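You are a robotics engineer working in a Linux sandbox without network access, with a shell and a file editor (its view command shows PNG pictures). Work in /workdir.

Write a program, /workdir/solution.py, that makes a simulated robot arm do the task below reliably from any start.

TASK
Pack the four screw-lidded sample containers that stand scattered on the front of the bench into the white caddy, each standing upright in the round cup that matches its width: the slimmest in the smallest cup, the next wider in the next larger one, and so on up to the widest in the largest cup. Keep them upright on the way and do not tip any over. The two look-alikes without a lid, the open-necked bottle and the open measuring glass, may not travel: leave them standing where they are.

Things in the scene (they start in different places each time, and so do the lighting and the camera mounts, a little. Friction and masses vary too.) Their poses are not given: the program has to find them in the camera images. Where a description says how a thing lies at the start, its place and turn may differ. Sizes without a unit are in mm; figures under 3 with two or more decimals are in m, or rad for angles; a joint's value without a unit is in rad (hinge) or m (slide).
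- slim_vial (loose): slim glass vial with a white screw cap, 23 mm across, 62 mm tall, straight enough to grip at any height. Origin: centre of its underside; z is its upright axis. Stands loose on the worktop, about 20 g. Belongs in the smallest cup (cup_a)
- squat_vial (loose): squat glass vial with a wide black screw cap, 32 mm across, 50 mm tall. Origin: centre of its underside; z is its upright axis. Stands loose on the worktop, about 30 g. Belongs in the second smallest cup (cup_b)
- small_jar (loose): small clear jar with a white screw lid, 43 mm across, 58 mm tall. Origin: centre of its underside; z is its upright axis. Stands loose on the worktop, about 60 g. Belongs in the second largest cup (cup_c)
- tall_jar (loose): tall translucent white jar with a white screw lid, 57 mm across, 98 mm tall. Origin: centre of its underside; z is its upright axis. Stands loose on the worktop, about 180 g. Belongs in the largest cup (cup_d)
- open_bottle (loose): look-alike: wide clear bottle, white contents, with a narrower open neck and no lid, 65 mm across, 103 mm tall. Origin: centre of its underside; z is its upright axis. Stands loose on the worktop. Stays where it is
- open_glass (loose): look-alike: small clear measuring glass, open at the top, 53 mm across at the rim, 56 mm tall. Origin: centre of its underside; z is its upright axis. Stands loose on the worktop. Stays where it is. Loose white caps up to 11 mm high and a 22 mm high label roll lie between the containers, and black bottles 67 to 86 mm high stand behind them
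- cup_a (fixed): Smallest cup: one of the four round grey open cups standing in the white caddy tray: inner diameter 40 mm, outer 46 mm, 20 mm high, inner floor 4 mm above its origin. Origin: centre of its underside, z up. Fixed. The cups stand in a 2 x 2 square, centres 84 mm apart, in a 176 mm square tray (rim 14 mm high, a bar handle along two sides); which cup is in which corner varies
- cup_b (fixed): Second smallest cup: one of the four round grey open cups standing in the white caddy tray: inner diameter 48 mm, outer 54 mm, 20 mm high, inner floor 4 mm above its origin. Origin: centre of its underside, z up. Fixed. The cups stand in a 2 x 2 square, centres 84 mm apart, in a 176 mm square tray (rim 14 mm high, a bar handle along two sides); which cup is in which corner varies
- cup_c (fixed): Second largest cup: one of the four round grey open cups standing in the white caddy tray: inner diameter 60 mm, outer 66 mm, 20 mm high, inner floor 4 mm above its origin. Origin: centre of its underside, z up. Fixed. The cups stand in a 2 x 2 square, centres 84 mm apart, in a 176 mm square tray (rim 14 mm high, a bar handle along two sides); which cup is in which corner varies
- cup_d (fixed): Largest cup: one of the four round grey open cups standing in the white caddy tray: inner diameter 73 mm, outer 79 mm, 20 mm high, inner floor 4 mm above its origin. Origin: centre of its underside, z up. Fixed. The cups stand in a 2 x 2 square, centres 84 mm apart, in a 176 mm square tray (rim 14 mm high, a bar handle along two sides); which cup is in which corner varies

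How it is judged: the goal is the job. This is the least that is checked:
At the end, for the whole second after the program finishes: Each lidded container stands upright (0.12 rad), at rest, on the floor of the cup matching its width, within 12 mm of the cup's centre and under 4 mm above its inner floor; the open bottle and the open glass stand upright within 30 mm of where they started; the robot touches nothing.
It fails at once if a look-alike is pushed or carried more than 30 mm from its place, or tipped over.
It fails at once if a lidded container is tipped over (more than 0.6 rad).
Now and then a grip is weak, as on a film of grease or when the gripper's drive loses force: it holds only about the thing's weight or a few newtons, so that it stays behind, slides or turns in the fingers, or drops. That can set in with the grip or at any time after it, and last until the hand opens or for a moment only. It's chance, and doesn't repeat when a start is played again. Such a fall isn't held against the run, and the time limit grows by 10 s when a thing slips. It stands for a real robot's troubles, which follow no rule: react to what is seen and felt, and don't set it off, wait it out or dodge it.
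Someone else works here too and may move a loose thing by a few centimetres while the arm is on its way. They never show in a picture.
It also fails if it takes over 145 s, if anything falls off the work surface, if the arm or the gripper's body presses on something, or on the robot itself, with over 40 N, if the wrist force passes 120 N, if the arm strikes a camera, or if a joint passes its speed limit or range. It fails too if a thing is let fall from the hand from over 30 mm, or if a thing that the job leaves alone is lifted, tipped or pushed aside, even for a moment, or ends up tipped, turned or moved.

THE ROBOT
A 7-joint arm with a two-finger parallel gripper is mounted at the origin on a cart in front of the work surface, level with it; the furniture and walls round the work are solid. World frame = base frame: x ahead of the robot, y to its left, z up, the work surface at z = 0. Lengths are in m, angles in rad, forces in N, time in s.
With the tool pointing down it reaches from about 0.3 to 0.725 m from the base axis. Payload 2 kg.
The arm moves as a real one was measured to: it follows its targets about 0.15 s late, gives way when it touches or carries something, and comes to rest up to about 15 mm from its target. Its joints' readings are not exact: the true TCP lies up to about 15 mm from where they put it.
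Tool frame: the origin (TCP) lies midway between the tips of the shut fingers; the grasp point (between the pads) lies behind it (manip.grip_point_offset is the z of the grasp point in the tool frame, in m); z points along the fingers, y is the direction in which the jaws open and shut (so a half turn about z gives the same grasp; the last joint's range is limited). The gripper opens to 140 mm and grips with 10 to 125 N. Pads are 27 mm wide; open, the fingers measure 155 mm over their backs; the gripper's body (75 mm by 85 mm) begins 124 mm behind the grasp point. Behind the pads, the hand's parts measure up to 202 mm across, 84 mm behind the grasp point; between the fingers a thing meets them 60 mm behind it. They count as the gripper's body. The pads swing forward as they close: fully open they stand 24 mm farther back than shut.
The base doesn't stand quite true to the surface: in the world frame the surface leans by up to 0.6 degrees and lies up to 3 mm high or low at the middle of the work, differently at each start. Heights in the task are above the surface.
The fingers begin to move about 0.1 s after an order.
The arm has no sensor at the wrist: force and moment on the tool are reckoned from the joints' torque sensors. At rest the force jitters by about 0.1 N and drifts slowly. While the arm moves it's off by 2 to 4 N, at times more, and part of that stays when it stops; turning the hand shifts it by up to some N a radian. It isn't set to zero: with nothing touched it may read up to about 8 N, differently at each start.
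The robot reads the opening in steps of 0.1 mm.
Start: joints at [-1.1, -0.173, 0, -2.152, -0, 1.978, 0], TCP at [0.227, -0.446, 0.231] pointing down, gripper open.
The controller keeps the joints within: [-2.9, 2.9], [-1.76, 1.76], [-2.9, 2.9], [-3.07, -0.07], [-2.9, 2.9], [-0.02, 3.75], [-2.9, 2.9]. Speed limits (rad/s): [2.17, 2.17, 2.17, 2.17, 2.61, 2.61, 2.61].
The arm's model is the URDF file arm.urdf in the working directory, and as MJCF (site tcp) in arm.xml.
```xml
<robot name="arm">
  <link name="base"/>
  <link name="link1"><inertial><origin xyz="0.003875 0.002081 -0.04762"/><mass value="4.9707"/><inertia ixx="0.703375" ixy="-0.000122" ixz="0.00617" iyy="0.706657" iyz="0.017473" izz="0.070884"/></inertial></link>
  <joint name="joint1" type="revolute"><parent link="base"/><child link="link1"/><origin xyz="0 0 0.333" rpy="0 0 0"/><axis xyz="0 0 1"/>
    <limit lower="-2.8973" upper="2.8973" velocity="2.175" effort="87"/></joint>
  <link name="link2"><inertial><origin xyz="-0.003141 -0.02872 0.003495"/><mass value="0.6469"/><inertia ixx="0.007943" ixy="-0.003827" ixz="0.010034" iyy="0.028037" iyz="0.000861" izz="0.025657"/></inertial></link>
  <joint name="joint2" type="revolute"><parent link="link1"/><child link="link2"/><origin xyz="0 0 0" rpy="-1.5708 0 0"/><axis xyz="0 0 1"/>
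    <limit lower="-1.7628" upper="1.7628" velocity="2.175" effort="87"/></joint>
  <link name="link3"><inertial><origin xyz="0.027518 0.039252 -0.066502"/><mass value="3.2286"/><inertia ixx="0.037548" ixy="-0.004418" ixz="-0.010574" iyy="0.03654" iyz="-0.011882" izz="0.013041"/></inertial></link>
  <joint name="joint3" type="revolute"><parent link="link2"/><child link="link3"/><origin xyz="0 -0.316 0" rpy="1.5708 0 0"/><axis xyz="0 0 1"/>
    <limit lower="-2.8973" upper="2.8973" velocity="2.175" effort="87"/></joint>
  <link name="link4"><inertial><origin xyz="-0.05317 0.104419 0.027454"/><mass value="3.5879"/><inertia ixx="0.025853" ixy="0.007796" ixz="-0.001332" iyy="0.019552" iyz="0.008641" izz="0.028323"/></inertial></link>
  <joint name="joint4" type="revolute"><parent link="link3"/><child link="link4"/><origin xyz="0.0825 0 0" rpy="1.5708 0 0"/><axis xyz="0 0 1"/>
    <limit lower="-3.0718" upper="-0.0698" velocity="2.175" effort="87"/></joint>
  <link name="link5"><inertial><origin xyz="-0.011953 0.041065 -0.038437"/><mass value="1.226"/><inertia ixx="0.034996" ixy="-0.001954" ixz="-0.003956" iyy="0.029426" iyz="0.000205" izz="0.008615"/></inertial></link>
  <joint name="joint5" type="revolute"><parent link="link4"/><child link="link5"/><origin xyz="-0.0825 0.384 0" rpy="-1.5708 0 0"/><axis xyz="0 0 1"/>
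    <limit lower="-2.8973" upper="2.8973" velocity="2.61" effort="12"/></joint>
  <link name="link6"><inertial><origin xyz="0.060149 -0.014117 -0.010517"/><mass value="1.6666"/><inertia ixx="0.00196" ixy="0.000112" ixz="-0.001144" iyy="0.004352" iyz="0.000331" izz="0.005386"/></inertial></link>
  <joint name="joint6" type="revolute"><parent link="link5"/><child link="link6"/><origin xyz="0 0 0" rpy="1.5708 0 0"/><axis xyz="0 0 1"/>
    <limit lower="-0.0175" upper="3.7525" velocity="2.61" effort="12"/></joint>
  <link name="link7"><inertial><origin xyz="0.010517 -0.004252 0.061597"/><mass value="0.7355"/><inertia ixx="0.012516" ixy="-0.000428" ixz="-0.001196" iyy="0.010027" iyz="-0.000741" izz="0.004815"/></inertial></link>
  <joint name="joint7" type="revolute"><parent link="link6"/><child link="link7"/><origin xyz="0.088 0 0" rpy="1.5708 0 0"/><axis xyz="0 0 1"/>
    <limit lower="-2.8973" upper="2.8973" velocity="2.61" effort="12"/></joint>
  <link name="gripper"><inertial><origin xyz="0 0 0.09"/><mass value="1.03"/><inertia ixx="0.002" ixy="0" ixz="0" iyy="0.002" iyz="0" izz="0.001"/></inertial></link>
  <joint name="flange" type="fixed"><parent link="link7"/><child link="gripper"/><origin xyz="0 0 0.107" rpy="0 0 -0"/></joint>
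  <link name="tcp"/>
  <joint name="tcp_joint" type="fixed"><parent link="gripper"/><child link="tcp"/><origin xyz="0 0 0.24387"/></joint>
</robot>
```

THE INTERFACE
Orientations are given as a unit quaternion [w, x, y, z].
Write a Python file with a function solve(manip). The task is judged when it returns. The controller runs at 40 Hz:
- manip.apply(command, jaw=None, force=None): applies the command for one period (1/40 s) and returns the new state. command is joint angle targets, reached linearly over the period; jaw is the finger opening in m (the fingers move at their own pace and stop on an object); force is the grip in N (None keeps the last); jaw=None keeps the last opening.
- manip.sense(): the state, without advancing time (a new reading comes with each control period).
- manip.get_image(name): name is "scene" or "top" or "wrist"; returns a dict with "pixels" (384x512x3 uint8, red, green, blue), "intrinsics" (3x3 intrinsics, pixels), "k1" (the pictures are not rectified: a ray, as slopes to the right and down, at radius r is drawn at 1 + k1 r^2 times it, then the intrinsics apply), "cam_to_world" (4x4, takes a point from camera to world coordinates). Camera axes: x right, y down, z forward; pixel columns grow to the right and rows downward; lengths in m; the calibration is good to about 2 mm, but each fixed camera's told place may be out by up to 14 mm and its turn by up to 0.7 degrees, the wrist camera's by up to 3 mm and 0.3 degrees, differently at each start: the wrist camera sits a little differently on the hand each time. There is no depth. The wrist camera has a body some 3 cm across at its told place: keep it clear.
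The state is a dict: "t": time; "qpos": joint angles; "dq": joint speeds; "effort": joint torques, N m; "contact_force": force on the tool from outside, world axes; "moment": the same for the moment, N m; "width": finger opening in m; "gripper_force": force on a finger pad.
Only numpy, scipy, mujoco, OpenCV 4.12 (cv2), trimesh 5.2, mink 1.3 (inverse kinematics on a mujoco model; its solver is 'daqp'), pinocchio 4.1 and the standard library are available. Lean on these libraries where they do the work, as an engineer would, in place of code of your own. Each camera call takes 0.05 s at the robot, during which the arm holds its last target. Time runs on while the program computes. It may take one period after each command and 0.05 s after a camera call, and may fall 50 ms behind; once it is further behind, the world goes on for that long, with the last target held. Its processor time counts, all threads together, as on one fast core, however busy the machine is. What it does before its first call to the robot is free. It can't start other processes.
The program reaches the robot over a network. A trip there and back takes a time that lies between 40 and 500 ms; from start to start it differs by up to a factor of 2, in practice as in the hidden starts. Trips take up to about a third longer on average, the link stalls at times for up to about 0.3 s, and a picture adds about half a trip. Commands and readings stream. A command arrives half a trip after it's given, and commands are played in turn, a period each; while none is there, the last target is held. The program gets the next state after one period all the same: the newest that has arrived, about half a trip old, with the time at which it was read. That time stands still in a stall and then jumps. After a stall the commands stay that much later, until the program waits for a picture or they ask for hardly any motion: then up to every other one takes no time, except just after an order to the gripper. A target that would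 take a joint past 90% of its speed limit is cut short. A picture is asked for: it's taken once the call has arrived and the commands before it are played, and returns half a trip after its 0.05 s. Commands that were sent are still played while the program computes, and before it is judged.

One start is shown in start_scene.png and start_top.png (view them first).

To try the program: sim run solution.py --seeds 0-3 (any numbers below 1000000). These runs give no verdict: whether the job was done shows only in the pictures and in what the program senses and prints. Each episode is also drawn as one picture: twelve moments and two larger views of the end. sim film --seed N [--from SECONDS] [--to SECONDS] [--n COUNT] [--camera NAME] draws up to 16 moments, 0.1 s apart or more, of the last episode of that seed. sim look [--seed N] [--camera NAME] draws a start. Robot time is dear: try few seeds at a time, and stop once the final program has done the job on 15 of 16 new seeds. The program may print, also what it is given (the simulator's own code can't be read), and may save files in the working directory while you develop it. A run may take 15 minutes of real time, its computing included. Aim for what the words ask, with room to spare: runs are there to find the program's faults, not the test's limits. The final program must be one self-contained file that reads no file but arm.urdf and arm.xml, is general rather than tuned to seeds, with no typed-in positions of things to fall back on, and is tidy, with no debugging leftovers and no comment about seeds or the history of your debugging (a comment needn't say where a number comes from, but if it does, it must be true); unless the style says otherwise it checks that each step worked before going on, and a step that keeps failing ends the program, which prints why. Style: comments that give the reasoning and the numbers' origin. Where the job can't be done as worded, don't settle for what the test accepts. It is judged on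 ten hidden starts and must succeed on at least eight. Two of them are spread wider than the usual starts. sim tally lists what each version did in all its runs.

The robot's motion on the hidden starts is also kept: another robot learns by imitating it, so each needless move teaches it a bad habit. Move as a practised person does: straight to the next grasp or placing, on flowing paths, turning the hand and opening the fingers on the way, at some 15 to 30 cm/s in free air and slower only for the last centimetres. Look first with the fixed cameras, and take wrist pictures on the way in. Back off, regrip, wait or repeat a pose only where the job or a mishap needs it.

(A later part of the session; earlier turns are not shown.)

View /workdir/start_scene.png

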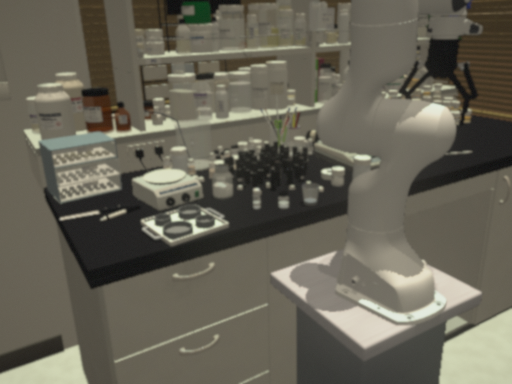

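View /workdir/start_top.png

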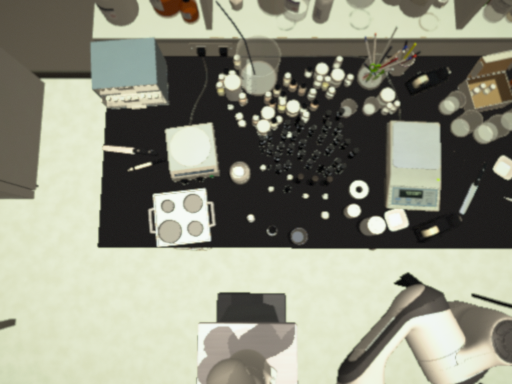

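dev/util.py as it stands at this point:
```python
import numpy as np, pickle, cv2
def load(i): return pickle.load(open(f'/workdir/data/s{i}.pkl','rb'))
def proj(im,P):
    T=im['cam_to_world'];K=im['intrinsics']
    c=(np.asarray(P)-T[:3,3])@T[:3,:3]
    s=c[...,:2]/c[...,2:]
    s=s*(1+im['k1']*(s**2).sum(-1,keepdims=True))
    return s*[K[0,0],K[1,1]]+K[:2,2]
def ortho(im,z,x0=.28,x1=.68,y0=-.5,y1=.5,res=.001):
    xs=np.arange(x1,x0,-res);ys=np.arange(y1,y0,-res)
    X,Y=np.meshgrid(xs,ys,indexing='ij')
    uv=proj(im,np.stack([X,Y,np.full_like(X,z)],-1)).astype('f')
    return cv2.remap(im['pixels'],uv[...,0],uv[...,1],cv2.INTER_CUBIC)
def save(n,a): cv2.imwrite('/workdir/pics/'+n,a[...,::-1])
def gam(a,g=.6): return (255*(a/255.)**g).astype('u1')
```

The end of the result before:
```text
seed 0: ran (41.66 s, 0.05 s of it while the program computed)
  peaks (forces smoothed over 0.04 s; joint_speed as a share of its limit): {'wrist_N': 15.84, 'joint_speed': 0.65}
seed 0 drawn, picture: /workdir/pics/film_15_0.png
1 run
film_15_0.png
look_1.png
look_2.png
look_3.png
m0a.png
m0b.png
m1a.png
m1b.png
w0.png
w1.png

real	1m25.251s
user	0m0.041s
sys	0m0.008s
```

```bash
cd /workdir/dev; cat > an1.py <<'EOF'
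from util import *
import mujoco
np.set_printoptions(precision=1,suppress=True,linewidth=200)
m=mujoco.MjModel.from_xml_path('../arm.xml');d=mujoco.MjData(m)
def fk(q):
    d.qpos[:]=q;mujoco.mj_kinematics(m,d);T=np.eye(4);T[:3,:3]=d.site_xmat[0].reshape(3,3);T[:3,3]=d.site_xpos[0];return T
if __name__=='__main__':
  log,pics=pickle.load(open('../data/probe1.pkl','rb'))
  W=[p for p in pics if p[1]=='wrist']
  for k,n,im,s in W:
    T=fk(s['qpos']);X=np.linalg.inv(T)@im['cam_to_world']
    print(k,round(s['t'],3),round(log[k-1][2]['t'],3),'err',(T[:3,3]-log[k-1][0][:3])*1e3,'qerr',(s['qpos']-log[k-1][1])*1e3,'cam',X[:3,3]*1e3,cv2.Rodrigues(X[:3,:3])[0].ravel()*1e3,s['contact_force'],round(s['width'],4))
  ims=[gam(p[2]['pixels'],.75) for p in W]; ims+=[ims[0]*0]*(18-len(ims))
  for k in range(2): save(f'w{k}.png',np.vstack([np.hstack(ims[k*9+j*3:k*9+j*3+3]) for j in range(3)]))
  for i,(p,q,s,j) in enumerate(log):
    if i<130 and i%4==0 or i>1100 and i%4==0: print(i,round(s['t'],3),p[:3]*1e3,fk(s['qpos'])[:3,3]*1e3,s['contact_force'],j,round(s['width']*1e3,1),round(s['gripper_force'],1))
EOF
python an1.py
```

View /workdir/pics/w0.png

View /workdir/pics/w1.png

View /workdir/pics/film_15_0.png

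```text
65 2.308 2.042 err [-3.6  3.5 -3. ] qerr [-14.6  -7.7  15.9 -16.2   0.    3.5  22.6] cam [ -76.7    2.3 -223.5] [ -179.8   177.9 -1552.6] [-2.3  2.9 -3.3] 0.09
95 3.3 3.05 err [-3.7  2.8 -2.6] qerr [-14.6  -7.6  14.6 -15.3   0.    3.6  17.1] cam [ -75.2    3.  -223.4] [ -179.8   179.4 -1562. ] [-1.   1.7 -5.1] 0.09
164 5.275 5.017 err [-2.2  0.9 -2.9] qerr [-11.   18.8  11.7  18.7   0.  -23.9  17.5] cam [ -75.2    3.  -223.4] [ -179.8   179.4 -1561.9] [-3.7  0.2 -4.1] 0.055
216 6.825 6.583 err [-3.2 -0.2 -1.7] qerr [ -4.4  14.4   3.1  15.6   0.  -24.  -15.2] cam [ -75.2    3.  -223.4] [ -179.8   179.4 -1562. ] [-3.2  1.9 -3.1] 0.06
272 8.492 8.233 err [ 4.4 -0.5 -3.4] qerr [ -8.9  -3.7   7.7 -19.1   0.   38.4 -18.6] cam [ -75.2    3.  -223.4] [ -179.7   179.3 -1562. ] [-2.1  1.  -2.7] 0.0
326 10.092 9.833 err [ 6.   0.5 -5.7] qerr [  1.3   5.4  -0.7 -13.4  -0.   38.8  17. ] cam [ -75.2    3.  -223.4] [ -179.8   179.4 -1562. ] [-3.2 -0.9 -2. ] 0.03
403 12.283 12.008 err [ 4.6  1.4 -3.6] qerr [-13.5  16.8  12.4  10.8   0.    7.2 -21.7] cam [ -75.2    3.  -223.4] [ -179.8   179.4 -1562. ] [-1.1  1.1 -4.7] 0.06
463 14.033 13.775 err [-2.5  0.4 -3. ] qerr [  2.3  18.9   0.3  19.8   0.  -24.7  18.7] cam [ -75.2    3.  -223.4] [ -179.7   179.4 -1561.9] [-3.1 -2.2 -3.9] 0.06
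585 17.333 17.075 err [ 2.8 -1.2 -3.1] qerr [ 12.9 -10.1 -14.1 -27.    0.   41.3 -23.3] cam [ -75.2    3.  -223.4] [ -179.8   179.4 -1562. ] [-2.7  0.3 -4.6] 0.1
630 18.733 18.45 err [-2.9 -0.4 -4. ] qerr [ 13.    9.4 -14.1   4.1  -0.   -7.9 -23.2] cam [ -75.2    3.  -223.4] [ -179.7   179.4 -1562. ] [-3.3 -0.2 -3.3] 0.1
724 21.358 21.083 err [-2.7  0.5 -4. ] qerr [ 12.3   9.4 -12.    4.1   0.   -7.9  17.5] cam [ -75.2    3.  -223.4] [ -179.8   179.4 -1561.9] [-2.8 -4.4 -3.1] 0.1
888 25.7 25.45 err [-2.8  0.  -4. ] qerr [ 11.1   9.4 -11.7   4.1   0.   -7.9 -22.7] cam [ -75.2    3.  -223.4] [ -179.8   179.4 -1562.1] [ 2.9  1.5 -3.6] 0.1
982 28.325 28.05 err [-2.7  0.4 -4. ] qerr [ 11.1   9.4 -11.    4.1   0.   -7.9  17.3] cam [ -75.2    3.  -223.4] [ -179.8   179.3 -1561.8] [-4.2  1.1 -3.4] 0.1
1052 30.4 30.075 err [-4.   0.3 -1.6] qerr [ 11.1   5.9 -11.    8.5   0.  -20.6  17.2] cam [ -75.2    3.  -223.4] [ -179.7   179.4 -1562. ] [-2.5  1.4 -2.6] 0.1
1112 32.233 31.817 err [-3.4  0.5 -1.1] qerr [ 11.1   4.9 -10.5   8.2   0.  -19.4  17. ] cam [ -75.2    3.  -223.4] [ -179.7   179.4 -1562. ] [-1.9  0.3 -3.9] 0.0379
1157 33.642 33.358 err [ 5.8 -1.3 -2.8] qerr [ 11.1   7.4 -10.5  -3.1   0.   27.7  17. ] cam [ -75.2    3.  -223.4] [ -179.8   179.4 -1562. ] [-1.7  1.2 -4.4] 0.0379
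1282 37.017 36.767 err [-3.7  0.5 15.3] qerr [ 11.1 -30.4 -10.5   8.8  -0.  -52.8  17. ] cam [ -75.2    3.  -223.4] [ -179.8   179.4 -1562. ] [-5.9  1.7 11.6] 0.0379
1382 39.767 39.525 err [ 2.9 -0.3 -2.8] qerr [ 11.1  -4.5 -10.5 -17.9   0.   31.3  17. ] cam [ -75.2    3.  -223.4] [ -179.8   179.4 -1562. ] [-2.1  2.5 -2.3] 0.09
0 0.442 [ 226.7 -445.4  230. ] [ 226.7 -445.5  230. ] [ 1.9  1.1 -2.8] 0.09 140.0 0.0
4 0.542 [ 227.6 -445.   229.9] [ 226.7 -445.5  230. ] [ 2.   1.  -2.9] 0.09 140.0 0.0
8 0.65 [ 231.5 -443.   229.4] [ 226.7 -445.5  230. ] [ 2.2  1.  -2.8] 0.09 140.0 0.0
12 0.75 [ 239.7 -438.8  228.3] [ 226.7 -445.4  229.9] [ 2.5  1.7 -3.6] 0.09 117.6 0.0
16 0.842 [ 252.6 -432.1  226.5] [ 226.8 -445.2  229.7] [ 1.7  1.6 -2.8] 0.09 94.7 0.0
20 0.942 [ 270.3 -422.9  224.2] [ 229.1 -443.6  229.1] [ 0.9 -0.  -3.2] 0.09 90.0 0.0
24 1.033 [ 291.8 -411.8  221.3] [ 236.  -439.5  228.3] [-0.2  1.9 -2.6] 0.09 90.0 0.0
28 1.15 [ 316.  -399.3  218. ] [ 252.  -429.8  226.5] [ 0.6  0.6 -3.8] 0.09 90.0 0.0
32 1.242 [ 341.6 -386.1  214.6] [ 268.7 -419.2  224.4] [-1.2  2.5 -2.9] 0.09 90.0 0.0
36 1.342 [ 367.  -372.9  211.2] [ 290.4 -406.4  221.2] [ 0.1  0.4 -3.1] 0.09 90.0 0.0
40 1.45 [ 390.7 -360.7  208. ] [ 316.4 -391.4  216.6] [-0.4  1.3 -4.7] 0.09 90.0 0.0
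44 1.55 [ 411.3 -350.   205.2] [ 341.2 -376.7  212.2] [ 0.1  3.1 -4.7] 0.09 90.0 0.0
48 1.642 [ 427.8 -341.5  203. ] [ 364.  -364.   209.2] [ 2.   2.4 -3.5] 0.09 90.0 0.0
52 1.75 [ 439.6 -335.4  201.4] [ 389.1 -350.7  206.2] [-1.4  3.5 -5.8] 0.09 90.0 0.0
56 1.842 [ 446.6 -331.8  200.5] [ 407.6 -341.4  203.6] [-2.1  2.4 -4.3] 0.09 90.0 0.0
60 1.95 [ 449.5 -330.2  200.1] [ 425.  -332.9  200.7] [ 0.2  4.2 -4.9] 0.09 90.0 0.0
64 2.042 [ 450. -330.  200.] [ 435.6 -328.4  198.8] [-0.2  3.1 -4.9] 0.09 90.0 0.0
68 2.408 [ 450. -330.  200.] [ 446.3 -327.1  197.3] [-2.8  1.9 -5.4] None 90.0 0.0
72 2.5 [ 450. -330.  200.] [ 446.3 -327.2  197.4] [-2.1  1.9 -5.1] None 90.0 0.0
76 2.592 [ 450. -330.  200.] [ 446.3 -327.2  197.4] [-1.7  2.  -4.9] None 90.0 0.0
80 2.7 [ 450. -330.  200.] [ 446.3 -327.2  197.4] [-1.5  1.9 -5. ] None 90.0 0.0
84 2.808 [ 450. -330.  200.] [ 446.3 -327.2  197.4] [-1.6  1.7 -4.9] None 90.0 0.0
88 2.908 [ 450. -330.  200.] [ 446.3 -327.3  197.4] [-1.5  1.5 -4.9] None 90.0 0.0
92 2.992 [ 450. -330.  200.] [ 446.3 -327.3  197.4] [-1.4  1.9 -5.1] None 90.0 0.0
96 3.35 [ 450.  -329.9  199.9] [ 446.3 -327.3  197.4] [-1.   1.6 -4.8] 0.055 90.0 0.0
100 3.45 [ 449.8 -326.9  198.4] [ 446.3 -327.2  197.4] [-1.2  1.7 -5. ] 0.055 90.0 0.0
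104 3.55 [ 449.2 -317.8  193.5] [ 446.3 -327.2  197.4] [-1.4  1.8 -5. ] 0.055 85.9 0.0
108 3.633 [ 448.1 -301.8  185. ] [ 446.4 -327.2  197.4] [-1.3  0.8 -5.6] 0.055 65.6 0.0
112 3.75 [ 446.7 -280.   173.3] [ 447.3 -325.1  196.8] [-2.6  1.7 -5.1] 0.055 55.0 0.0
116 3.833 [ 445. -255.  160.] [ 447.6 -318.2  192.9] [-2.5 -0.1 -1.5] 0.055 55.0 0.0
120 3.942 [ 443.3 -230.   146.7] [ 448.  -300.7  181.1] [-1.8 -0.3 -3.7] 0.055 55.0 0.0
124 4.042 [ 441.9 -208.2  135. ] [ 448.3 -278.6  167.1] [-2.   0.7 -3.8] 0.055 55.0 0.0
128 4.15 [ 440.8 -192.2  126.5] [ 447. -251.  152.] [-2.   3.1 -3.7] 0.055 55.0 0.0
1104 31.717 [ 530. -111.   30.] [ 526.6 -110.5   28.9] [-2.   0.4 -4.1] 0.0 37.9 29.7
1108 31.817 [ 530. -111.   30.] [ 526.6 -110.5   28.9] [-2.1  0.3 -3.9] 0.0 37.9 29.7
1112 32.275 [ 530. -111.   30.] [ 526.6 -110.5   28.9] [-2.   0.3 -3.9] None 37.9 29.7
1116 32.375 [ 530.  -111.    33.1] [ 526.6 -110.5   28.9] [-2.1  0.3 -3.8] None 37.9 29.7
1120 32.467 [ 530.  -111.    42.2] [ 526.6 -110.5   28.9] [-2.1  0.2 -3.9] None 37.9 29.7
1124 32.567 [ 530.  -111.    52.9] [ 526.6 -110.5   28.9] [-2.1  0.3 -3.9] None 37.9 29.7
1128 32.675 [ 530.  -111.    59.2] [ 527.  -110.6   29.5] [-3.2  0.6 -4.1] None 37.9 29.7
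1132 32.767 [ 530. -111.   60.] [ 530.1 -111.2   34.3] [-3.3  0.2 -4.1] None 37.9 29.7
1136 32.875 [ 530. -111.   60.] [ 536.1 -112.4   45.2] [-3.5 -0.2 -4.5] None 37.9 29.7
1140 32.967 [ 530. -111.   60.] [ 537.3 -112.6   53.6] [-3.   1.2 -3. ] None 37.9 29.7
1144 33.067 [ 530. -111.   60.] [ 536.9 -112.5   57.5] [-3.2  1.5 -2.5] None 37.9 29.7
1148 33.175 [ 530. -111.   60.] [ 536.1 -112.4   57.4] [-1.6  1.1 -3.9] None 37.9 29.7
1152 33.275 [ 530. -111.   60.] [ 535.8 -112.3   57.2] [-1.7  0.8 -4.3] None 37.9 29.7
1156 33.358 [ 530. -111.   60.] [ 535.8 -112.3   57.3] [-1.5  1.  -4.1] None 37.9 29.7
1160 33.742 [ 530.  -111.    59.1] [ 535.8 -112.3   57.3] [-1.8  1.1 -4.6] None 37.9 29.7
1164 33.842 [ 530.  -111.    55.2] [ 535.8 -112.3   57.3] [-1.6  1.1 -4.4] None 37.9 29.7
1168 33.95 [ 530.  -111.    49.8] [ 535.8 -112.3   57.2] [-1.9  0.9 -4.2] None 37.9 29.7
1172 34.033 [ 530.  -111.    45.9] [ 535.2 -112.1   56.8] [-2.1  0.8 -4.1] None 37.9 29.7
1176 34.133 [ 530. -111.   45.] [ 532.8 -111.7   54.2] [-3.1  0.2 -3.5] None 37.9 29.7
1180 34.25 [ 530.  -111.    43.4] [ 529.  -110.9   48.5] [-2.   0.2 -3.1] None 37.9 29.7
1184 34.35 [ 530.  -111.    41.8] [ 526.7 -110.5   44.1] [ 0.3 -0.7 -4.9] None 37.9 29.7
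1188 34.45 [ 530.  -111.    40.2] [ 525.7 -110.3   42.2] [-3.1 -0.7 -3.6] None 37.9 29.7
1192 34.55 [ 530.  -111.    38.6] [ 525.5 -110.2   41.8] [-3.1 -0.1 -1.9] None 37.9 29.7
1196 34.65 [ 530. -111.   37.] [ 525.2 -110.1   41.3] [-2.1  1.4 -1.3] None 37.9 29.7
1200 34.75 [ 530.  -111.    35.4] [ 524.6 -110.    40.1] [-2.3  0.5 -3. ] None 37.9 29.7
1204 34.85 [ 530.  -111.    33.8] [ 524.3 -110.    38.3] [-2.4  0.1 -4. ] None 37.9 29.7
1208 34.942 [ 530.  -111.    32.2] [ 524.4 -110.    36.6] [-1.1  1.  -5.6] None 37.9 29.7
1212 35.05 [ 530.  -111.    30.6] [ 524.5 -110.1   34.7] [-2.1  1.5 -4.7] None 37.9 29.7
1216 35.133 [ 530. -111.   29.] [ 524.6 -110.1   33.4] [-1.8  1.5 -5.9] None 37.9 29.7
1220 35.25 [ 530.  -111.    27.4] [ 524.8 -110.1   31.6] [-3.1  0.2 -3.7] None 37.9 29.7
1224 35.342 [ 530.  -111.    25.8] [ 524.9 -110.1   30.2] [-2.7  0.7 -3.9] None 37.9 29.7
1228 35.45 [ 530.  -111.    24.2] [ 525.  -110.2   28.6] [-5.6  1.6  6.2] None 37.9 31.1
1232 35.542 [ 530.  -111.    22.6] [ 525.5 -110.3   28.7] [-3.4 -0.7 -1.5] None 37.9 30.1
1236 35.633 [ 530. -111.   21.] [ 525.5 -110.3   28.6] [-3.7 -0.7 -0.2] None 37.9 30.2
1240 35.742 [ 530.  -111.    19.4] [ 525.5 -110.3   28.6] [-4.3 -0.6  1.5] None 37.9 30.4
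1244 35.85 [ 530.  -111.    17.8] [ 525.4 -110.3   28.6] [-5.2 -0.5  3.8] None 37.9 30.6
1248 35.942 [ 530.  -111.    16.2] [ 525.4 -110.2   28.5] [-5.5 -0.6  5.5] None 37.9 30.7
1252 36.042 [ 530.  -111.    14.6] [ 525.4 -110.2   28.5] [-5.6 -0.3  7.9] None 37.9 30.9
1256 36.15 [ 530. -111.   13.] [ 525.4 -110.3   28.4] [-4.9  0.1  8.7] None 37.9 31.0
1260 36.242 [ 530. -111.   13.] [ 525.9 -110.4   28.4] [-3.8  0.9  9.9] None 37.9 31.2
1264 36.342 [ 530. -111.   13.] [ 526.1 -110.4   28.3] [-5.3  1.4 10.8] None 37.9 31.3
1268 36.442 [ 530. -111.   13.] [ 526.2 -110.4   28.3] [-6.   1.5 11.3] None 37.9 31.3
1272 36.542 [ 530. -111.   13.] [ 526.3 -110.4   28.3] [-5.9  1.6 11.2] None 37.9 31.3
1276 36.65 [ 530. -111.   13.] [ 526.3 -110.4   28.3] [-6.   1.6 11.4] None 37.9 31.3
1280 36.733 [ 530. -111.   13.] [ 526.3 -110.5   28.3] [-6.   1.8 11.4] None 37.9 31.3
1284 37.1 [ 530. -111.   13.] [ 526.3 -110.5   28.3] [-5.7  1.5 11.6] 0.09 37.9 31.3
1288 37.2 [ 530. -111.   13.] [ 526.3 -110.4   28.3] [-5.8  1.4 11.6] 0.09 37.9 31.3
1292 37.292 [ 530. -111.   13.] [ 526.1 -110.4   27.1] [-2.7  1.5 -1.7] 0.09 45.9 0.0
1296 37.392 [ 530. -111.   13.] [ 524.  -110.    18.1] [-3.8  1.  -2.6] 0.09 70.6 0.0
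1300 37.492 [ 530. -111.   13.] [ 523.6 -110.    10.9] [-2.6  0.5 -4.6] 0.09 89.7 0.0
1304 37.6 [ 530. -111.   13.] [ 524.  -110.1    9.2] [-2.8 -0.  -4.4] 0.09 90.0 0.0
1308 37.7 [ 530. -111.   13.] [ 524.8 -110.2    9.4] [-4.3 -0.2 -3.2] 0.09 90.0 0.0
1312 37.783 [ 530. -111.   13.] [ 524.8 -110.3    9.4] [-4.  -0.8 -2.6] 0.09 90.0 0.0
1316 37.892 [ 530. -111.   13.] [ 524.9 -110.2    9.4] [-3.9 -0.4 -2.3] 0.09 90.0 0.0
1320 38.0 [ 530. -111.   13.] [ 524.9 -110.3    9.4] [-4.  -0.3 -2.5] 0.09 90.0 0.0
1324 38.083 [ 530.  -111.    13.8] [ 524.8 -110.3    9.4] [-4.2 -0.2 -2.6] None 90.0 0.0
1328 38.192 [ 530.  -111.    20.9] [ 524.9 -110.2    9.4] [-3.9 -0.7 -2.7] None 90.0 0.0
1332 38.3 [ 530. -111.   38.] [ 524.9 -110.3    9.4] [-3.6 -0.5 -2.8] None 90.0 0.0
1336 38.392 [ 530.  -111.    63.4] [ 525.5 -110.4    9.9] [-4.2  0.3 -2.7] None 90.0 0.0
1340 38.5 [ 530.  -111.    92.5] [ 530.4 -111.4   15.5] [-4.   2.3 -6.6] None 90.0 0.0
1344 38.592 [ 530.  -111.   119.3] [ 537.4 -112.8   29. ] [-4.4 -0.1 -7.8] None 90.0 0.0
1348 38.692 [ 530.  -111.   138.7] [ 541.7 -113.5   54.6] [-3.4 -1.  -6.3] None 90.0 0.0
1352 38.8 [ 530.  -111.   148.3] [ 543.2 -113.7   90.8] [-1.7  1.9 -4.1] None 90.0 0.0
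1356 38.9 [ 530. -111.  150.] [ 541.4 -113.2  122.5] [-1.5  2.4 -2.7] None 90.0 0.0
1360 39.0 [ 530. -111.  150.] [ 538.1 -112.4  143.9] [-4.1  0.7  0.1] None 90.0 0.0
1364 39.092 [ 530. -111.  150.] [ 535.5 -111.8  151.6] [-3.5  4.5 -1.7] None 90.0 0.0
1368 39.2 [ 530. -111.  150.] [ 534.1 -111.5  150.8] [-3.2  1.4 -5. ] None 90.0 0.0
1372 39.292 [ 530. -111.  150.] [ 533.4 -111.4  148.6] [-1.8 -0.3 -4. ] None 90.0 0.0
1376 39.4 [ 530. -111.  150.] [ 532.9 -111.3  147.3] [-1.6  2.  -3.4] None 90.0 0.0
1380 39.5 [ 530. -111.  150.] [ 532.9 -111.3  147.2] [-2.4  1.9 -3.5] None 90.0 0.0
```

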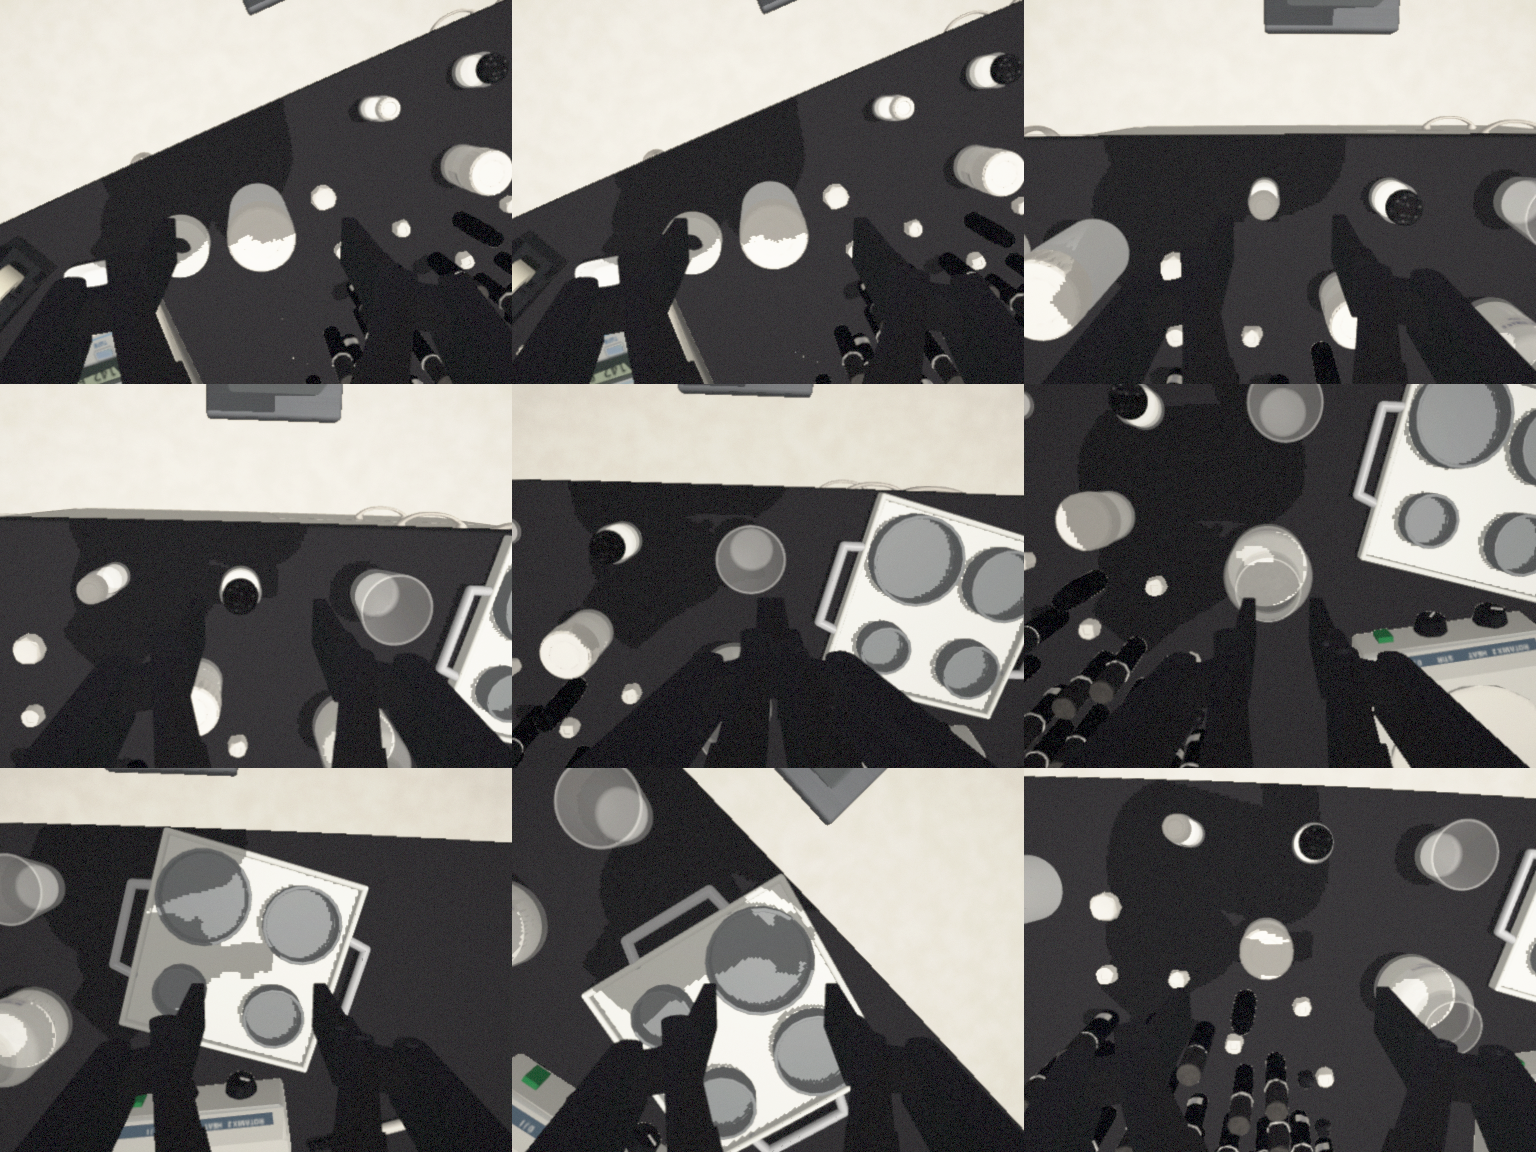

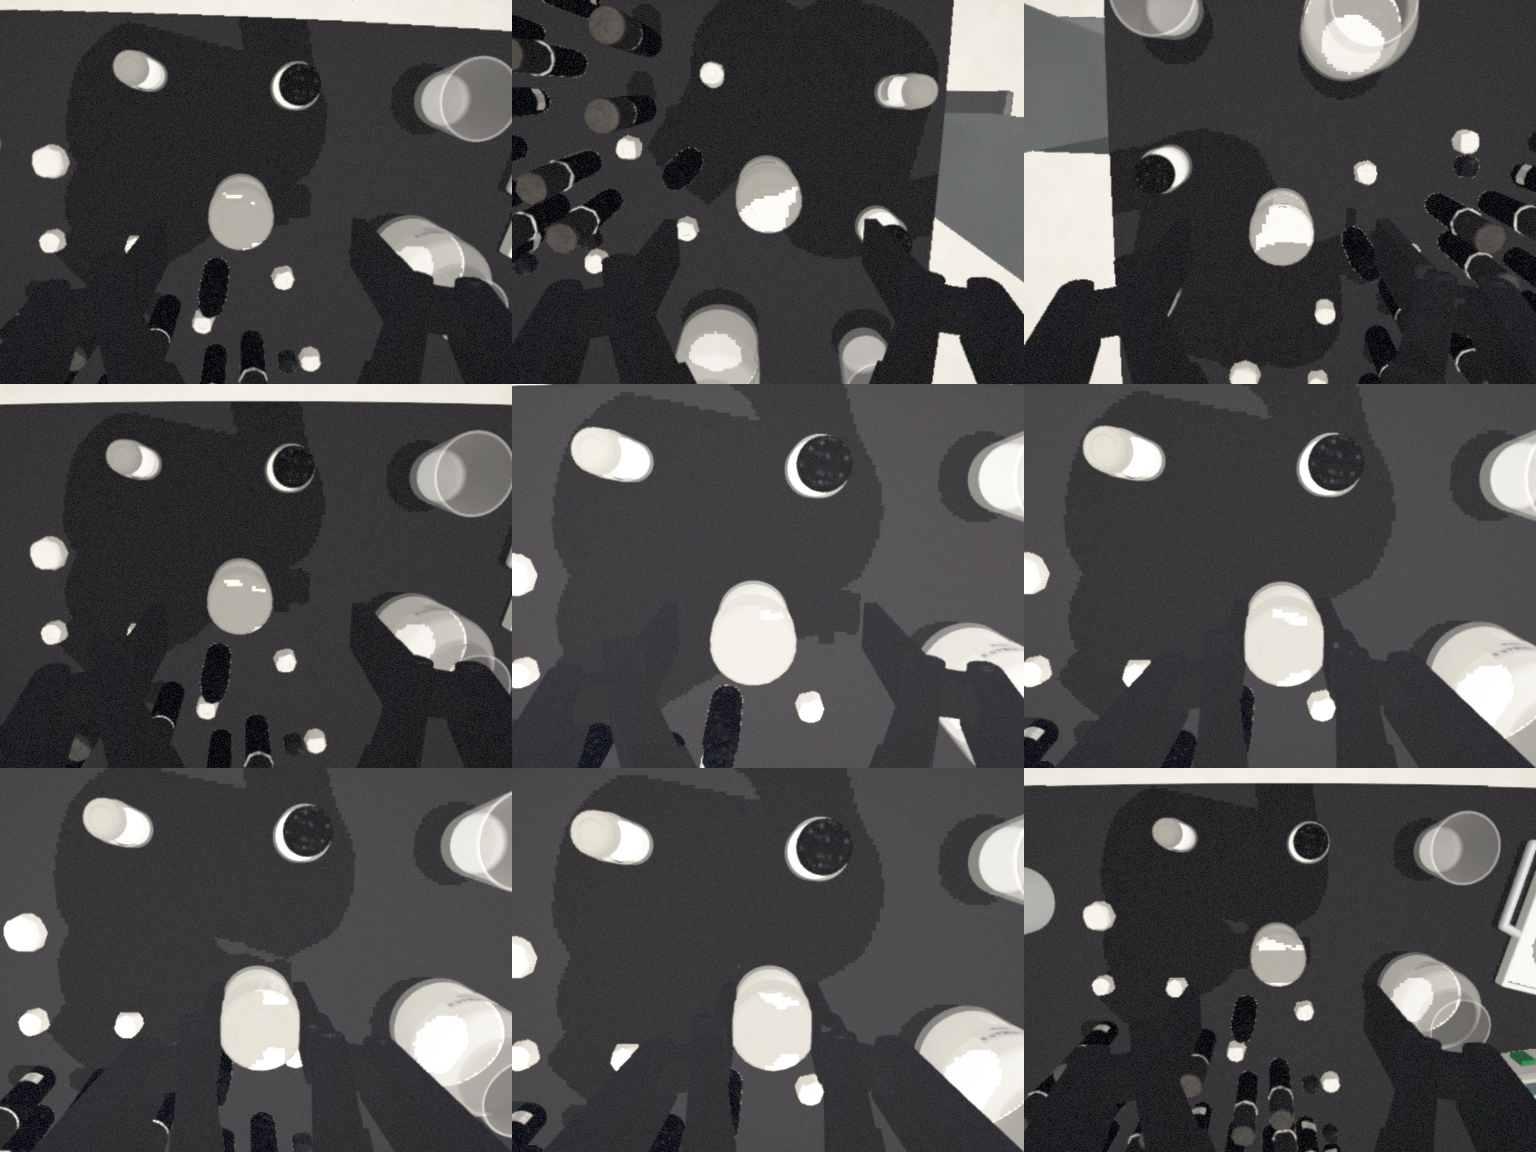

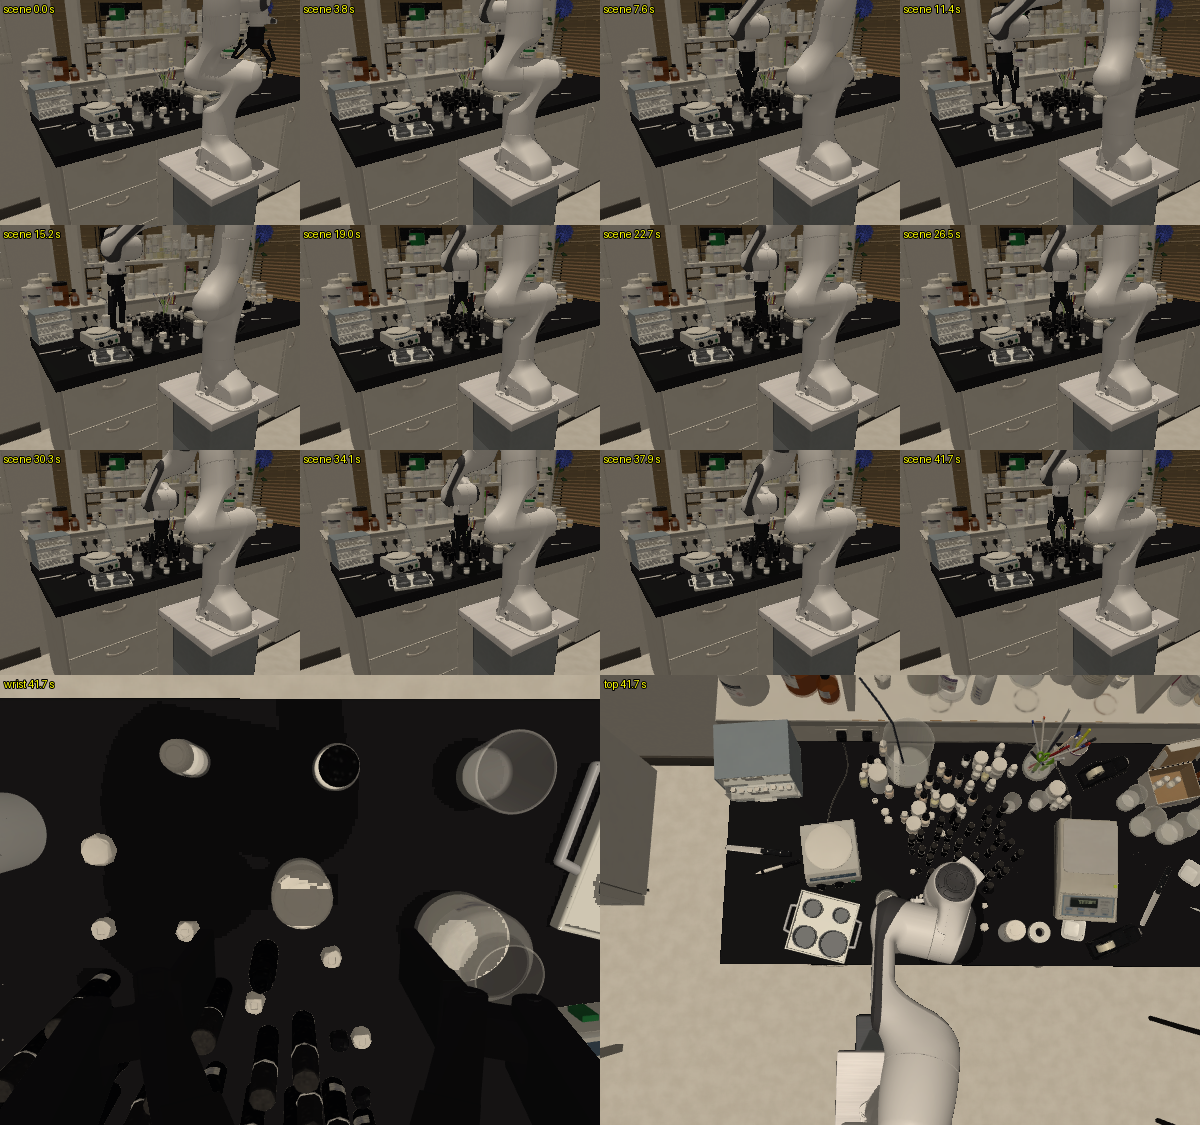

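```bash
cd /workdir/dev; cat > an2.py <<'EOF'
from an1 import *
from scipy.optimize import least_squares
from scipy.signal import savgol_filter
np.set_printoptions(precision=2,suppress=True,linewidth=200)
log,pics=pickle.load(open('../data/probe1.pkl','rb'))
def jac(q):
    d.qpos[:]=q;mujoco.mj_kinematics(m,d);mujoco.mj_comPos(m,d);J=np.zeros((6,7));mujoco.mj_jacSite(m,d,J[:3],J[3:],0);return J
def jacoff(q,off):
    J=jac(q); r=-d.site_xmat[0].reshape(3,3)[:,2]*off
    J[:3]+=np.cross(J[3:].T,r).T; return J
Kq=np.array([40,30,50,25,35,25,10.])
for off in (0,.244):
  print(off)
  for k,n,im,s in pics[3:]:
    if n!='wrist':continue
    J=jacoff(s['qpos'],off);K=np.diag(Kq)+J.T@np.diag([750]*3+[15]*3)@J
    print(k,K@(log[k-1][1]-s['qpos']))
t=np.array([l[2]['t'] for l in log]);Q=np.array([l[2]['qpos'] for l in log]);C=np.array([l[1] for l in log]);DQ=np.array([l[2]['dq'] for l in log])
print(np.round(t[100:140],3))
for i in range(1320,1382,2):
    d.qpos[:]=Q[i];d.qvel[:]=0;mujoco.mj_forward(m,d)
    print(i,round(t[i],3),(C[i-6]-Q[i])[[1,3,5]]*1e3,DQ[i][[1,3,5]],(log[i][2]['effort']-d.qfrc_bias)[[1,3,5]])
EOF
python an2.py
```

```text
0
95 [ 0.82 -1.4  -0.49  2.92 -0.12  1.36 -0.43]
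164 [ 0.66 -2.34 -0.36  1.8  -0.16  1.77 -0.43]
216 [ 0.2  -1.84 -0.15  1.77  0.25  1.88  0.36]
272 [ 0.42 -0.1  -0.36 -0.38  0.33 -2.18  0.45]
326 [ 0.05 -1.45  0.14 -0.22 -0.2  -2.42 -0.42]
403 [ 0.43 -1.3  -0.73 -0.86  0.25 -1.22  0.53]
463 [-0.3  -2.42 -0.22  1.71 -0.35  1.74 -0.43]
585 [-0.6  -0.16  0.62  0.27  0.3  -1.94  0.57]
630 [-0.46 -2.56  0.78  2.48  0.38  1.37  0.56]
724 [-0.2  -2.57  0.9   2.49 -0.14  1.38 -0.43]
888 [-0.53 -2.56  0.51  2.48  0.32  1.37  0.56]
982 [-0.1  -2.56  0.89  2.48 -0.12  1.37 -0.43]
1052 [ 0.04 -1.98  1.05  2.29 -0.1   1.93 -0.43]
1112 [-0.1  -1.6   0.88  1.88 -0.13  1.7  -0.41]
1157 [-0.17  0.14  0.8  -1.88 -0.16 -2.3  -0.41]
1282 [-0.14  6.    0.85 -2.73 -0.15  1.63 -0.41]
1382 [-0.33 -0.32  0.64  0.05 -0.2  -1.6  -0.42]
0.244
95 [ 0.83 -0.64 -0.48  1.92 -0.12  0.44 -0.43]
164 [ 0.57 -2.08 -0.46  0.11 -0.16  0.87 -0.43]
216 [ 0.16 -1.43 -0.17 -0.    0.15  0.86  0.36]
272 [ 0.27 -0.66 -0.47  1.55  0.19 -0.97  0.45]
326 [ 0.04 -2.34  0.14  1.79 -0.15 -0.97 -0.42]
403 [ 0.5  -2.16 -0.67  0.08  0.18 -0.32  0.53]
463 [-0.31 -2.11 -0.24  0.02 -0.18  0.88 -0.43]
585 [-0.59 -0.43  0.64  1.95  0.21 -0.95  0.57]
630 [-0.61 -2.1   0.62  1.27  0.24  0.62  0.56]
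724 [-0.32 -2.1   0.77  1.28 -0.16  0.62 -0.43]
888 [-0.65 -2.1   0.38  1.28  0.23  0.62  0.56]
982 [-0.21 -2.1   0.78  1.28 -0.16  0.62 -0.43]
1052 [-0.2  -1.09  0.79  0.43 -0.17  0.86 -0.43]
1112 [-0.33 -0.82  0.64  0.24 -0.16  0.76 -0.41]
1157 [-0.34 -1.05  0.63  0.26 -0.17 -0.9  -0.41]
1282 [-0.33  6.92  0.65 -4.36 -0.17  0.59 -0.41]
1382 [-0.34 -0.67  0.63  1.43 -0.15 -0.74 -0.42]
[3.45 3.47 3.49 3.52 3.55 3.57 3.6  3.62 3.63 3.67 3.69 3.73 3.75 3.77 3.79 3.82 3.83 3.87 3.89 3.92 3.94 3.98 4.   4.01 4.04 4.07 4.09 4.12 4.15 4.17 4.2  4.22 4.25 4.28 4.3  4.32 4.34 4.38 4.4
 4.42]
1320 38.0 [-5.5  -0.95 11.34] [ 0. -0. -0.] [-4.26  4.53  2.17]
1322 38.05 [-5.52 -0.96 11.34] [-0.  0.  0.] [-4.28  4.53  2.16]
1324 38.083 [-5.51 -0.93 11.35] [-0. -0. -0.] [-4.32  4.59  2.2 ]
1326 38.15 [-5.52 -0.97 11.33] [-0. -0.  0.] [-4.28  4.47  2.15]
1328 38.192 [-5.59 -0.93 11.22] [0. 0. 0.] [-4.3   4.49  2.12]
1330 38.242 [-7.02 -0.77  9.61] [ 0.01 -0.    0.  ] [-4.21  4.34  2.07]
1332 38.3 [-12.    -0.13   4.03] [-0.  0. -0.] [-4.5   4.47  2.05]
1334 38.35 [-21.55   1.07  -6.89] [-0.    0.01 -0.  ] [-4.84  4.45  1.87]
1336 38.392 [-35.74   2.75 -23.78] [-0.01  0.02 -0.  ] [-6.02  5.21  1.88]
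1338 38.45 [-52.5    4.7  -46.61] [-0.07  0.04 -0.  ] [-9.33  6.85  1.56]
1340 38.5 [-69.71   8.02 -74.63] [-0.13  0.06 -0.  ] [-10.18   7.34   0.99]
1342 38.55 [ -84.45   12.62 -104.38] [-0.23  0.09 -0.14] [-10.66   7.22   0.36]
1344 38.592 [ -97.27   18.16 -129.18] [-0.33  0.13 -0.34] [-11.72   8.33   0.8 ]
1346 38.642 [-101.83   22.38 -142.63] [-0.43  0.18 -0.53] [-9.67  5.96 -0.09]
1348 38.692 [ -99.39   25.59 -146.5 ] [-0.51  0.21 -0.67] [-9.09  6.4   0.42]
1350 38.733 [ -95.1    29.56 -148.09] [-0.56  0.23 -0.74] [-7.22  4.7  -0.16]
1352 38.8 [ -71.43   26.46 -124.03] [-0.58  0.23 -0.76] [-4.5   3.75 -0.  ]
1354 38.833 [ -63.3    29.43 -120.  ] [-0.56  0.21 -0.74] [-3.01  3.26  0.08]
1356 38.9 [-35.79  24.38 -89.32] [-0.47  0.16 -0.62] [-0.9   2.12 -0.21]
1358 38.95 [-18.38  22.07 -70.4 ] [-0.39  0.11 -0.49] [ 1.47  0.75 -0.41]
1360 39.0 [ -3.6   19.61 -53.5 ] [-0.27  0.06 -0.34] [1.71 1.45 0.08]
1362 39.05 [  7.06  18.04 -40.89] [-0.16  0.02 -0.2 ] [1.01 2.22 0.28]
1364 39.092 [ 11.89  17.9  -35.02] [-0.07  0.   -0.1 ] [0.25 2.49 0.24]
1366 39.133 [ 13.03  17.85 -32.33] [ 0.01 -0.   -0.03] [-1.07  3.05  0.18]
1368 39.2 [ 11.13  17.87 -31.31] [0.04 0.   0.  ] [-2.86  4.25  0.48]
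1370 39.242 [  9.3   17.86 -31.33] [0.05 0.   0.  ] [-2.77  4.35  0.65]
1372 39.292 [  7.18  17.84 -31.31] [ 0.04  0.   -0.  ] [-2.97  3.65  0.07]
1374 39.35 [  5.4   17.89 -31.35] [ 0.02 -0.   -0.  ] [-3.77  5.07  0.74]
1376 39.4 [  4.66  17.89 -31.32] [ 0.  0. -0.] [-2.77  3.67  0.12]
1378 39.45 [  4.55  17.87 -31.31] [-0.  0.  0.] [-2.71  3.67  0.11]
1380 39.5 [  4.54  17.89 -31.34] [ 0. -0.  0.] [-2.9   4.02  0.28]
```

```bash
cd /workdir/dev; cat > an3.py <<'EOF'
from an1 import *
from scipy.optimize import least_squares
from scipy.signal import savgol_filter
np.set_printoptions(precision=2,suppress=True,linewidth=200)
log,pics=pickle.load(open('../data/probe1.pkl','rb'))
def jac(q,off=.24387):
    d.qpos[:]=q;mujoco.mj_forward(m,d);J=np.zeros((6,7));mujoco.mj_jacSite(m,d,J[:3],J[3:],0)
    r=-d.site_xmat[0].reshape(3,3)[:,2]*off
    J[:3]+=np.cross(J[3:].T,r).T; M=np.zeros((7,7)); 
    try: mujoco.mj_fullM(m,M,d.qM)
    except Exception: mujoco.mj_fullM(m,d,M)
    return J,M
t=np.array([l[2]['t'] for l in log]);Q=np.array([l[2]['qpos'] for l in log]);C=np.array([l[1] for l in log]);DQ=np.array([l[2]['dq'] for l in log])
ks=sorted(set([p[0] for p in pics]))
segs=[]
for a,b in zip(ks[:-1],ks[1:]):
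    if a in(1157,1282,1052,65): continue
    k=np.arange(a,b); t0=np.median(t[k]-k*.025)
    tt,iu=np.unique(t[k],return_index=True); kk=k[iu]
    g=np.arange(tt[0],tt[-1],.025)
    q=np.stack([np.interp(g,tt,Q[kk,j]) for j in range(7)],1)
    dq=savgol_filter(q,7,3,deriv=1,delta=.025,axis=0);ddq=savgol_filter(q,9,3,deriv=2,delta=.025,axis=0)
    JM=[jac(x) for x in q]
    segs.append(dict(g=g,q=q,dq=dq,ddq=ddq,J=np.array([x[0] for x in JM]),M=np.array([x[1] for x in JM]),ct=t0+k*.025,c=C[k]))
def res(x):
    Kq=np.array([40,30,50,25,35,25,10.]);Dq=x[0:7];Kx=np.repeat(x[7:9],3);Dx=np.repeat(x[9:11],3);fr=x[11:18];b=x[18:25];out=[]
    for s,dl in zip(segs,x[26:]):
        c=np.stack([np.interp(s['g'],s['ct']+dl,s['c'][:,j]) for j in range(7)],1);J=s['J']
        e=c-s['q']
        tau=Kq*e+np.einsum('nij,ni->nj',J,Kx*np.einsum('nij,nj->ni',J,e)-Dx*np.einsum('nij,nj->ni',J,s['dq']))-Dq*s['dq']-x[25]*np.einsum('nij,nj->ni',s['M'],s['ddq'])-fr*np.sign(s['dq'])-b
        out.append(tau*(abs(s['dq'])>.02)/np.array([1,1,1,.7,.3,.3,.2]))
    res.out=np.concatenate(out)
    return np.r_[res.out.ravel(),(x[:26]-x0[:26])/(abs(x0[:26])+1)*.5]
x0=np.r_[4,6,5,5,3,2,1,750,15,37,2,np.full(7,.7),np.zeros(7),1,np.full(len(segs),.17)]
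r=least_squares(res,x0,x_scale=abs(x0)+.1,loss='soft_l1',f_scale=.3);x=r.x
print('Dq',x[:7],'Kx',x[7:9],'Dx',x[9:11],'\nfr',x[11:18],'b',x[18:25],'M',x[25],'\ndl',x[26:]*1e3)
o=res.out;print([np.round(np.std(o[o[:,j]!=0,j]),2) for j in range(7)],(o!=0).sum(0))
EOF
python an3.py
```

```text
Dq [1.46 3.32 6.38 3.26 3.   0.87 0.09] Kx [131.46  -9.79] Dx [-3.3 -0.1] 
fr [ 0.35  0.29 -0.01  0.52  0.7   0.46  0.  ] b [-0.07 -0.35 -0.18  0.24  0.   -0.21 -0.02] M 0.11087509964676023 
dl [275.   282.79 284.97 280.81 278.42 283.89 277.3  265.95 266.14 309.65 642.51 303.23 511.85 277.28]
[np.float64(0.17), np.float64(0.26), np.float64(0.28), np.float64(0.4), np.float64(nan), np.float64(0.4), np.float64(0.18)] [267 334 107 287   0 214 542]
numpy/_core/_methods.py:222: RuntimeWarning: Degrees of freedom <= 0 for slice
  ret = _var(a, axis=axis, dtype=dtype, out=out, ddof=ddof,
numpy/_core/_methods.py:180: RuntimeWarning: invalid value encountered in divide
  arrmean = um.true_divide(arrmean, div, out=arrmean,
numpy/_core/_methods.py:214: RuntimeWarning: invalid value encountered in scalar divide
  ret = ret.dtype.type(ret / rcount)
```

```bash
cd /workdir/dev; cat > an4.py <<'EOF'
from an1 import *
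from scipy.optimize import least_squares
from multiprocessing import Pool
np.set_printoptions(precision=2,suppress=True,linewidth=200)
log,pics=pickle.load(open('../data/probe1.pkl','rb'))
t=np.array([l[2]['t'] for l in log]);Q=np.array([l[2]['qpos'] for l in log]);C=np.array([l[1] for l in log])
ks=sorted(set([p[0] for p in pics]))
m.opt.gravity[:]=0;m.opt.timestep=.004;m.opt.integrator=3
m.dof_solimp[:]=[.9999,.9999,.001,.5,2];m.dof_solref[:]=[.008,1]
segs=[(a,b) for a,b in zip(ks[:-1],ks[1:]) if a not in (1157,1052,65,1112,724)]
gid=m.body('gripper').id
def sim(x):
    Kq=np.array([40,30,50,25,35,25,10.]);Kx=np.repeat(x[7:9],3);Dx=np.repeat(x[9:11],3)
    m.dof_damping[:]=x[:7];m.dof_frictionloss[:]=abs(x[11:18]);b=x[18:25];out=[];J=np.zeros((6,7))
    for a,e in segs:
        if a==1282: a=1320
        k=np.arange(a,e);ct=np.median(t[k]-k*.025)+k*.025+x[25]
        g=np.arange(t[a],t[e-1]+.01,.004);c=np.stack([np.interp(g,ct,C[k,j]) for j in range(7)],1)
        mujoco.mj_resetData(m,d);d.qpos[:]=Q[a];qs=[]
        for ci in c:
            qs.append(d.qpos.copy())
            mujoco.mj_step1(m,d);mujoco.mj_jacBody(m,d,J[:3],J[3:],gid);er=ci-d.qpos
            d.qfrc_applied[:]=Kq*er+J.T@(Kx*(J@er)-Dx*(J@d.qvel))-b+d.qfrc_bias
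            mujoco.mj_step2(m,d)
        qs=np.array(qs);out.append(np.stack([np.interp(t[k],g,qs[:,j]) for j in range(7)],1)-Q[k])
    return np.concatenate(out)*1e3
x0=np.r_[4,6,5,5,3,2,1,750,15,37,2,.6,.9,.7,.9,.6,.9,.5,0,-1.4,0,1,0,0,0,.135]
sc=np.r_[x0[:18],np.ones(7),.1]
def res(x): return np.r_[sim(x).ravel(),(x-x0)/sc*5]
P=Pool(4)
def jac(x):
    r=P.map(res,[x]+[x+np.eye(26)[i]*sc[i]*.01 for i in range(26)]);return np.stack([(r[i+1]-r[0])/(sc[i]*.01) for i in range(26)],1)
print(sim(x0).std(0))
x=least_squares(res,x0,jac,x_scale=sc,loss='soft_l1',f_scale=2,max_nfev=15).x
print('Dq',x[:7],'Kx',x[7:9],'Dx',x[9:11],'\nfr',x[11:18],'b',x[18:25],'dl',x[25]*1e3);o=sim(x);print(o.std(0),np.median(abs(o),0))
EOF
time python an4.py
```

```text
[18.54 16.71  3.1  15.46  0.03 14.68 39.53]
Dq [5.05 6.9  6.83 5.52 3.   1.68 0.86] Kx [715.95  13.27] Dx [36.3   1.94] 
fr [0.85 1.08 0.77 0.95 0.6  0.9  0.45] b [-0.02 -1.09 -0.09  0.73 -0.   -0.08  0.06] dl 212.46376694475683
[ 1.42  6.6   0.45  3.03  0.03  8.79 14.9 ] [0.06 0.24 0.12 0.52 0.02 0.12 0.26]

real	0m18.972s
user	0m59.892s
sys	0m0.219s
```

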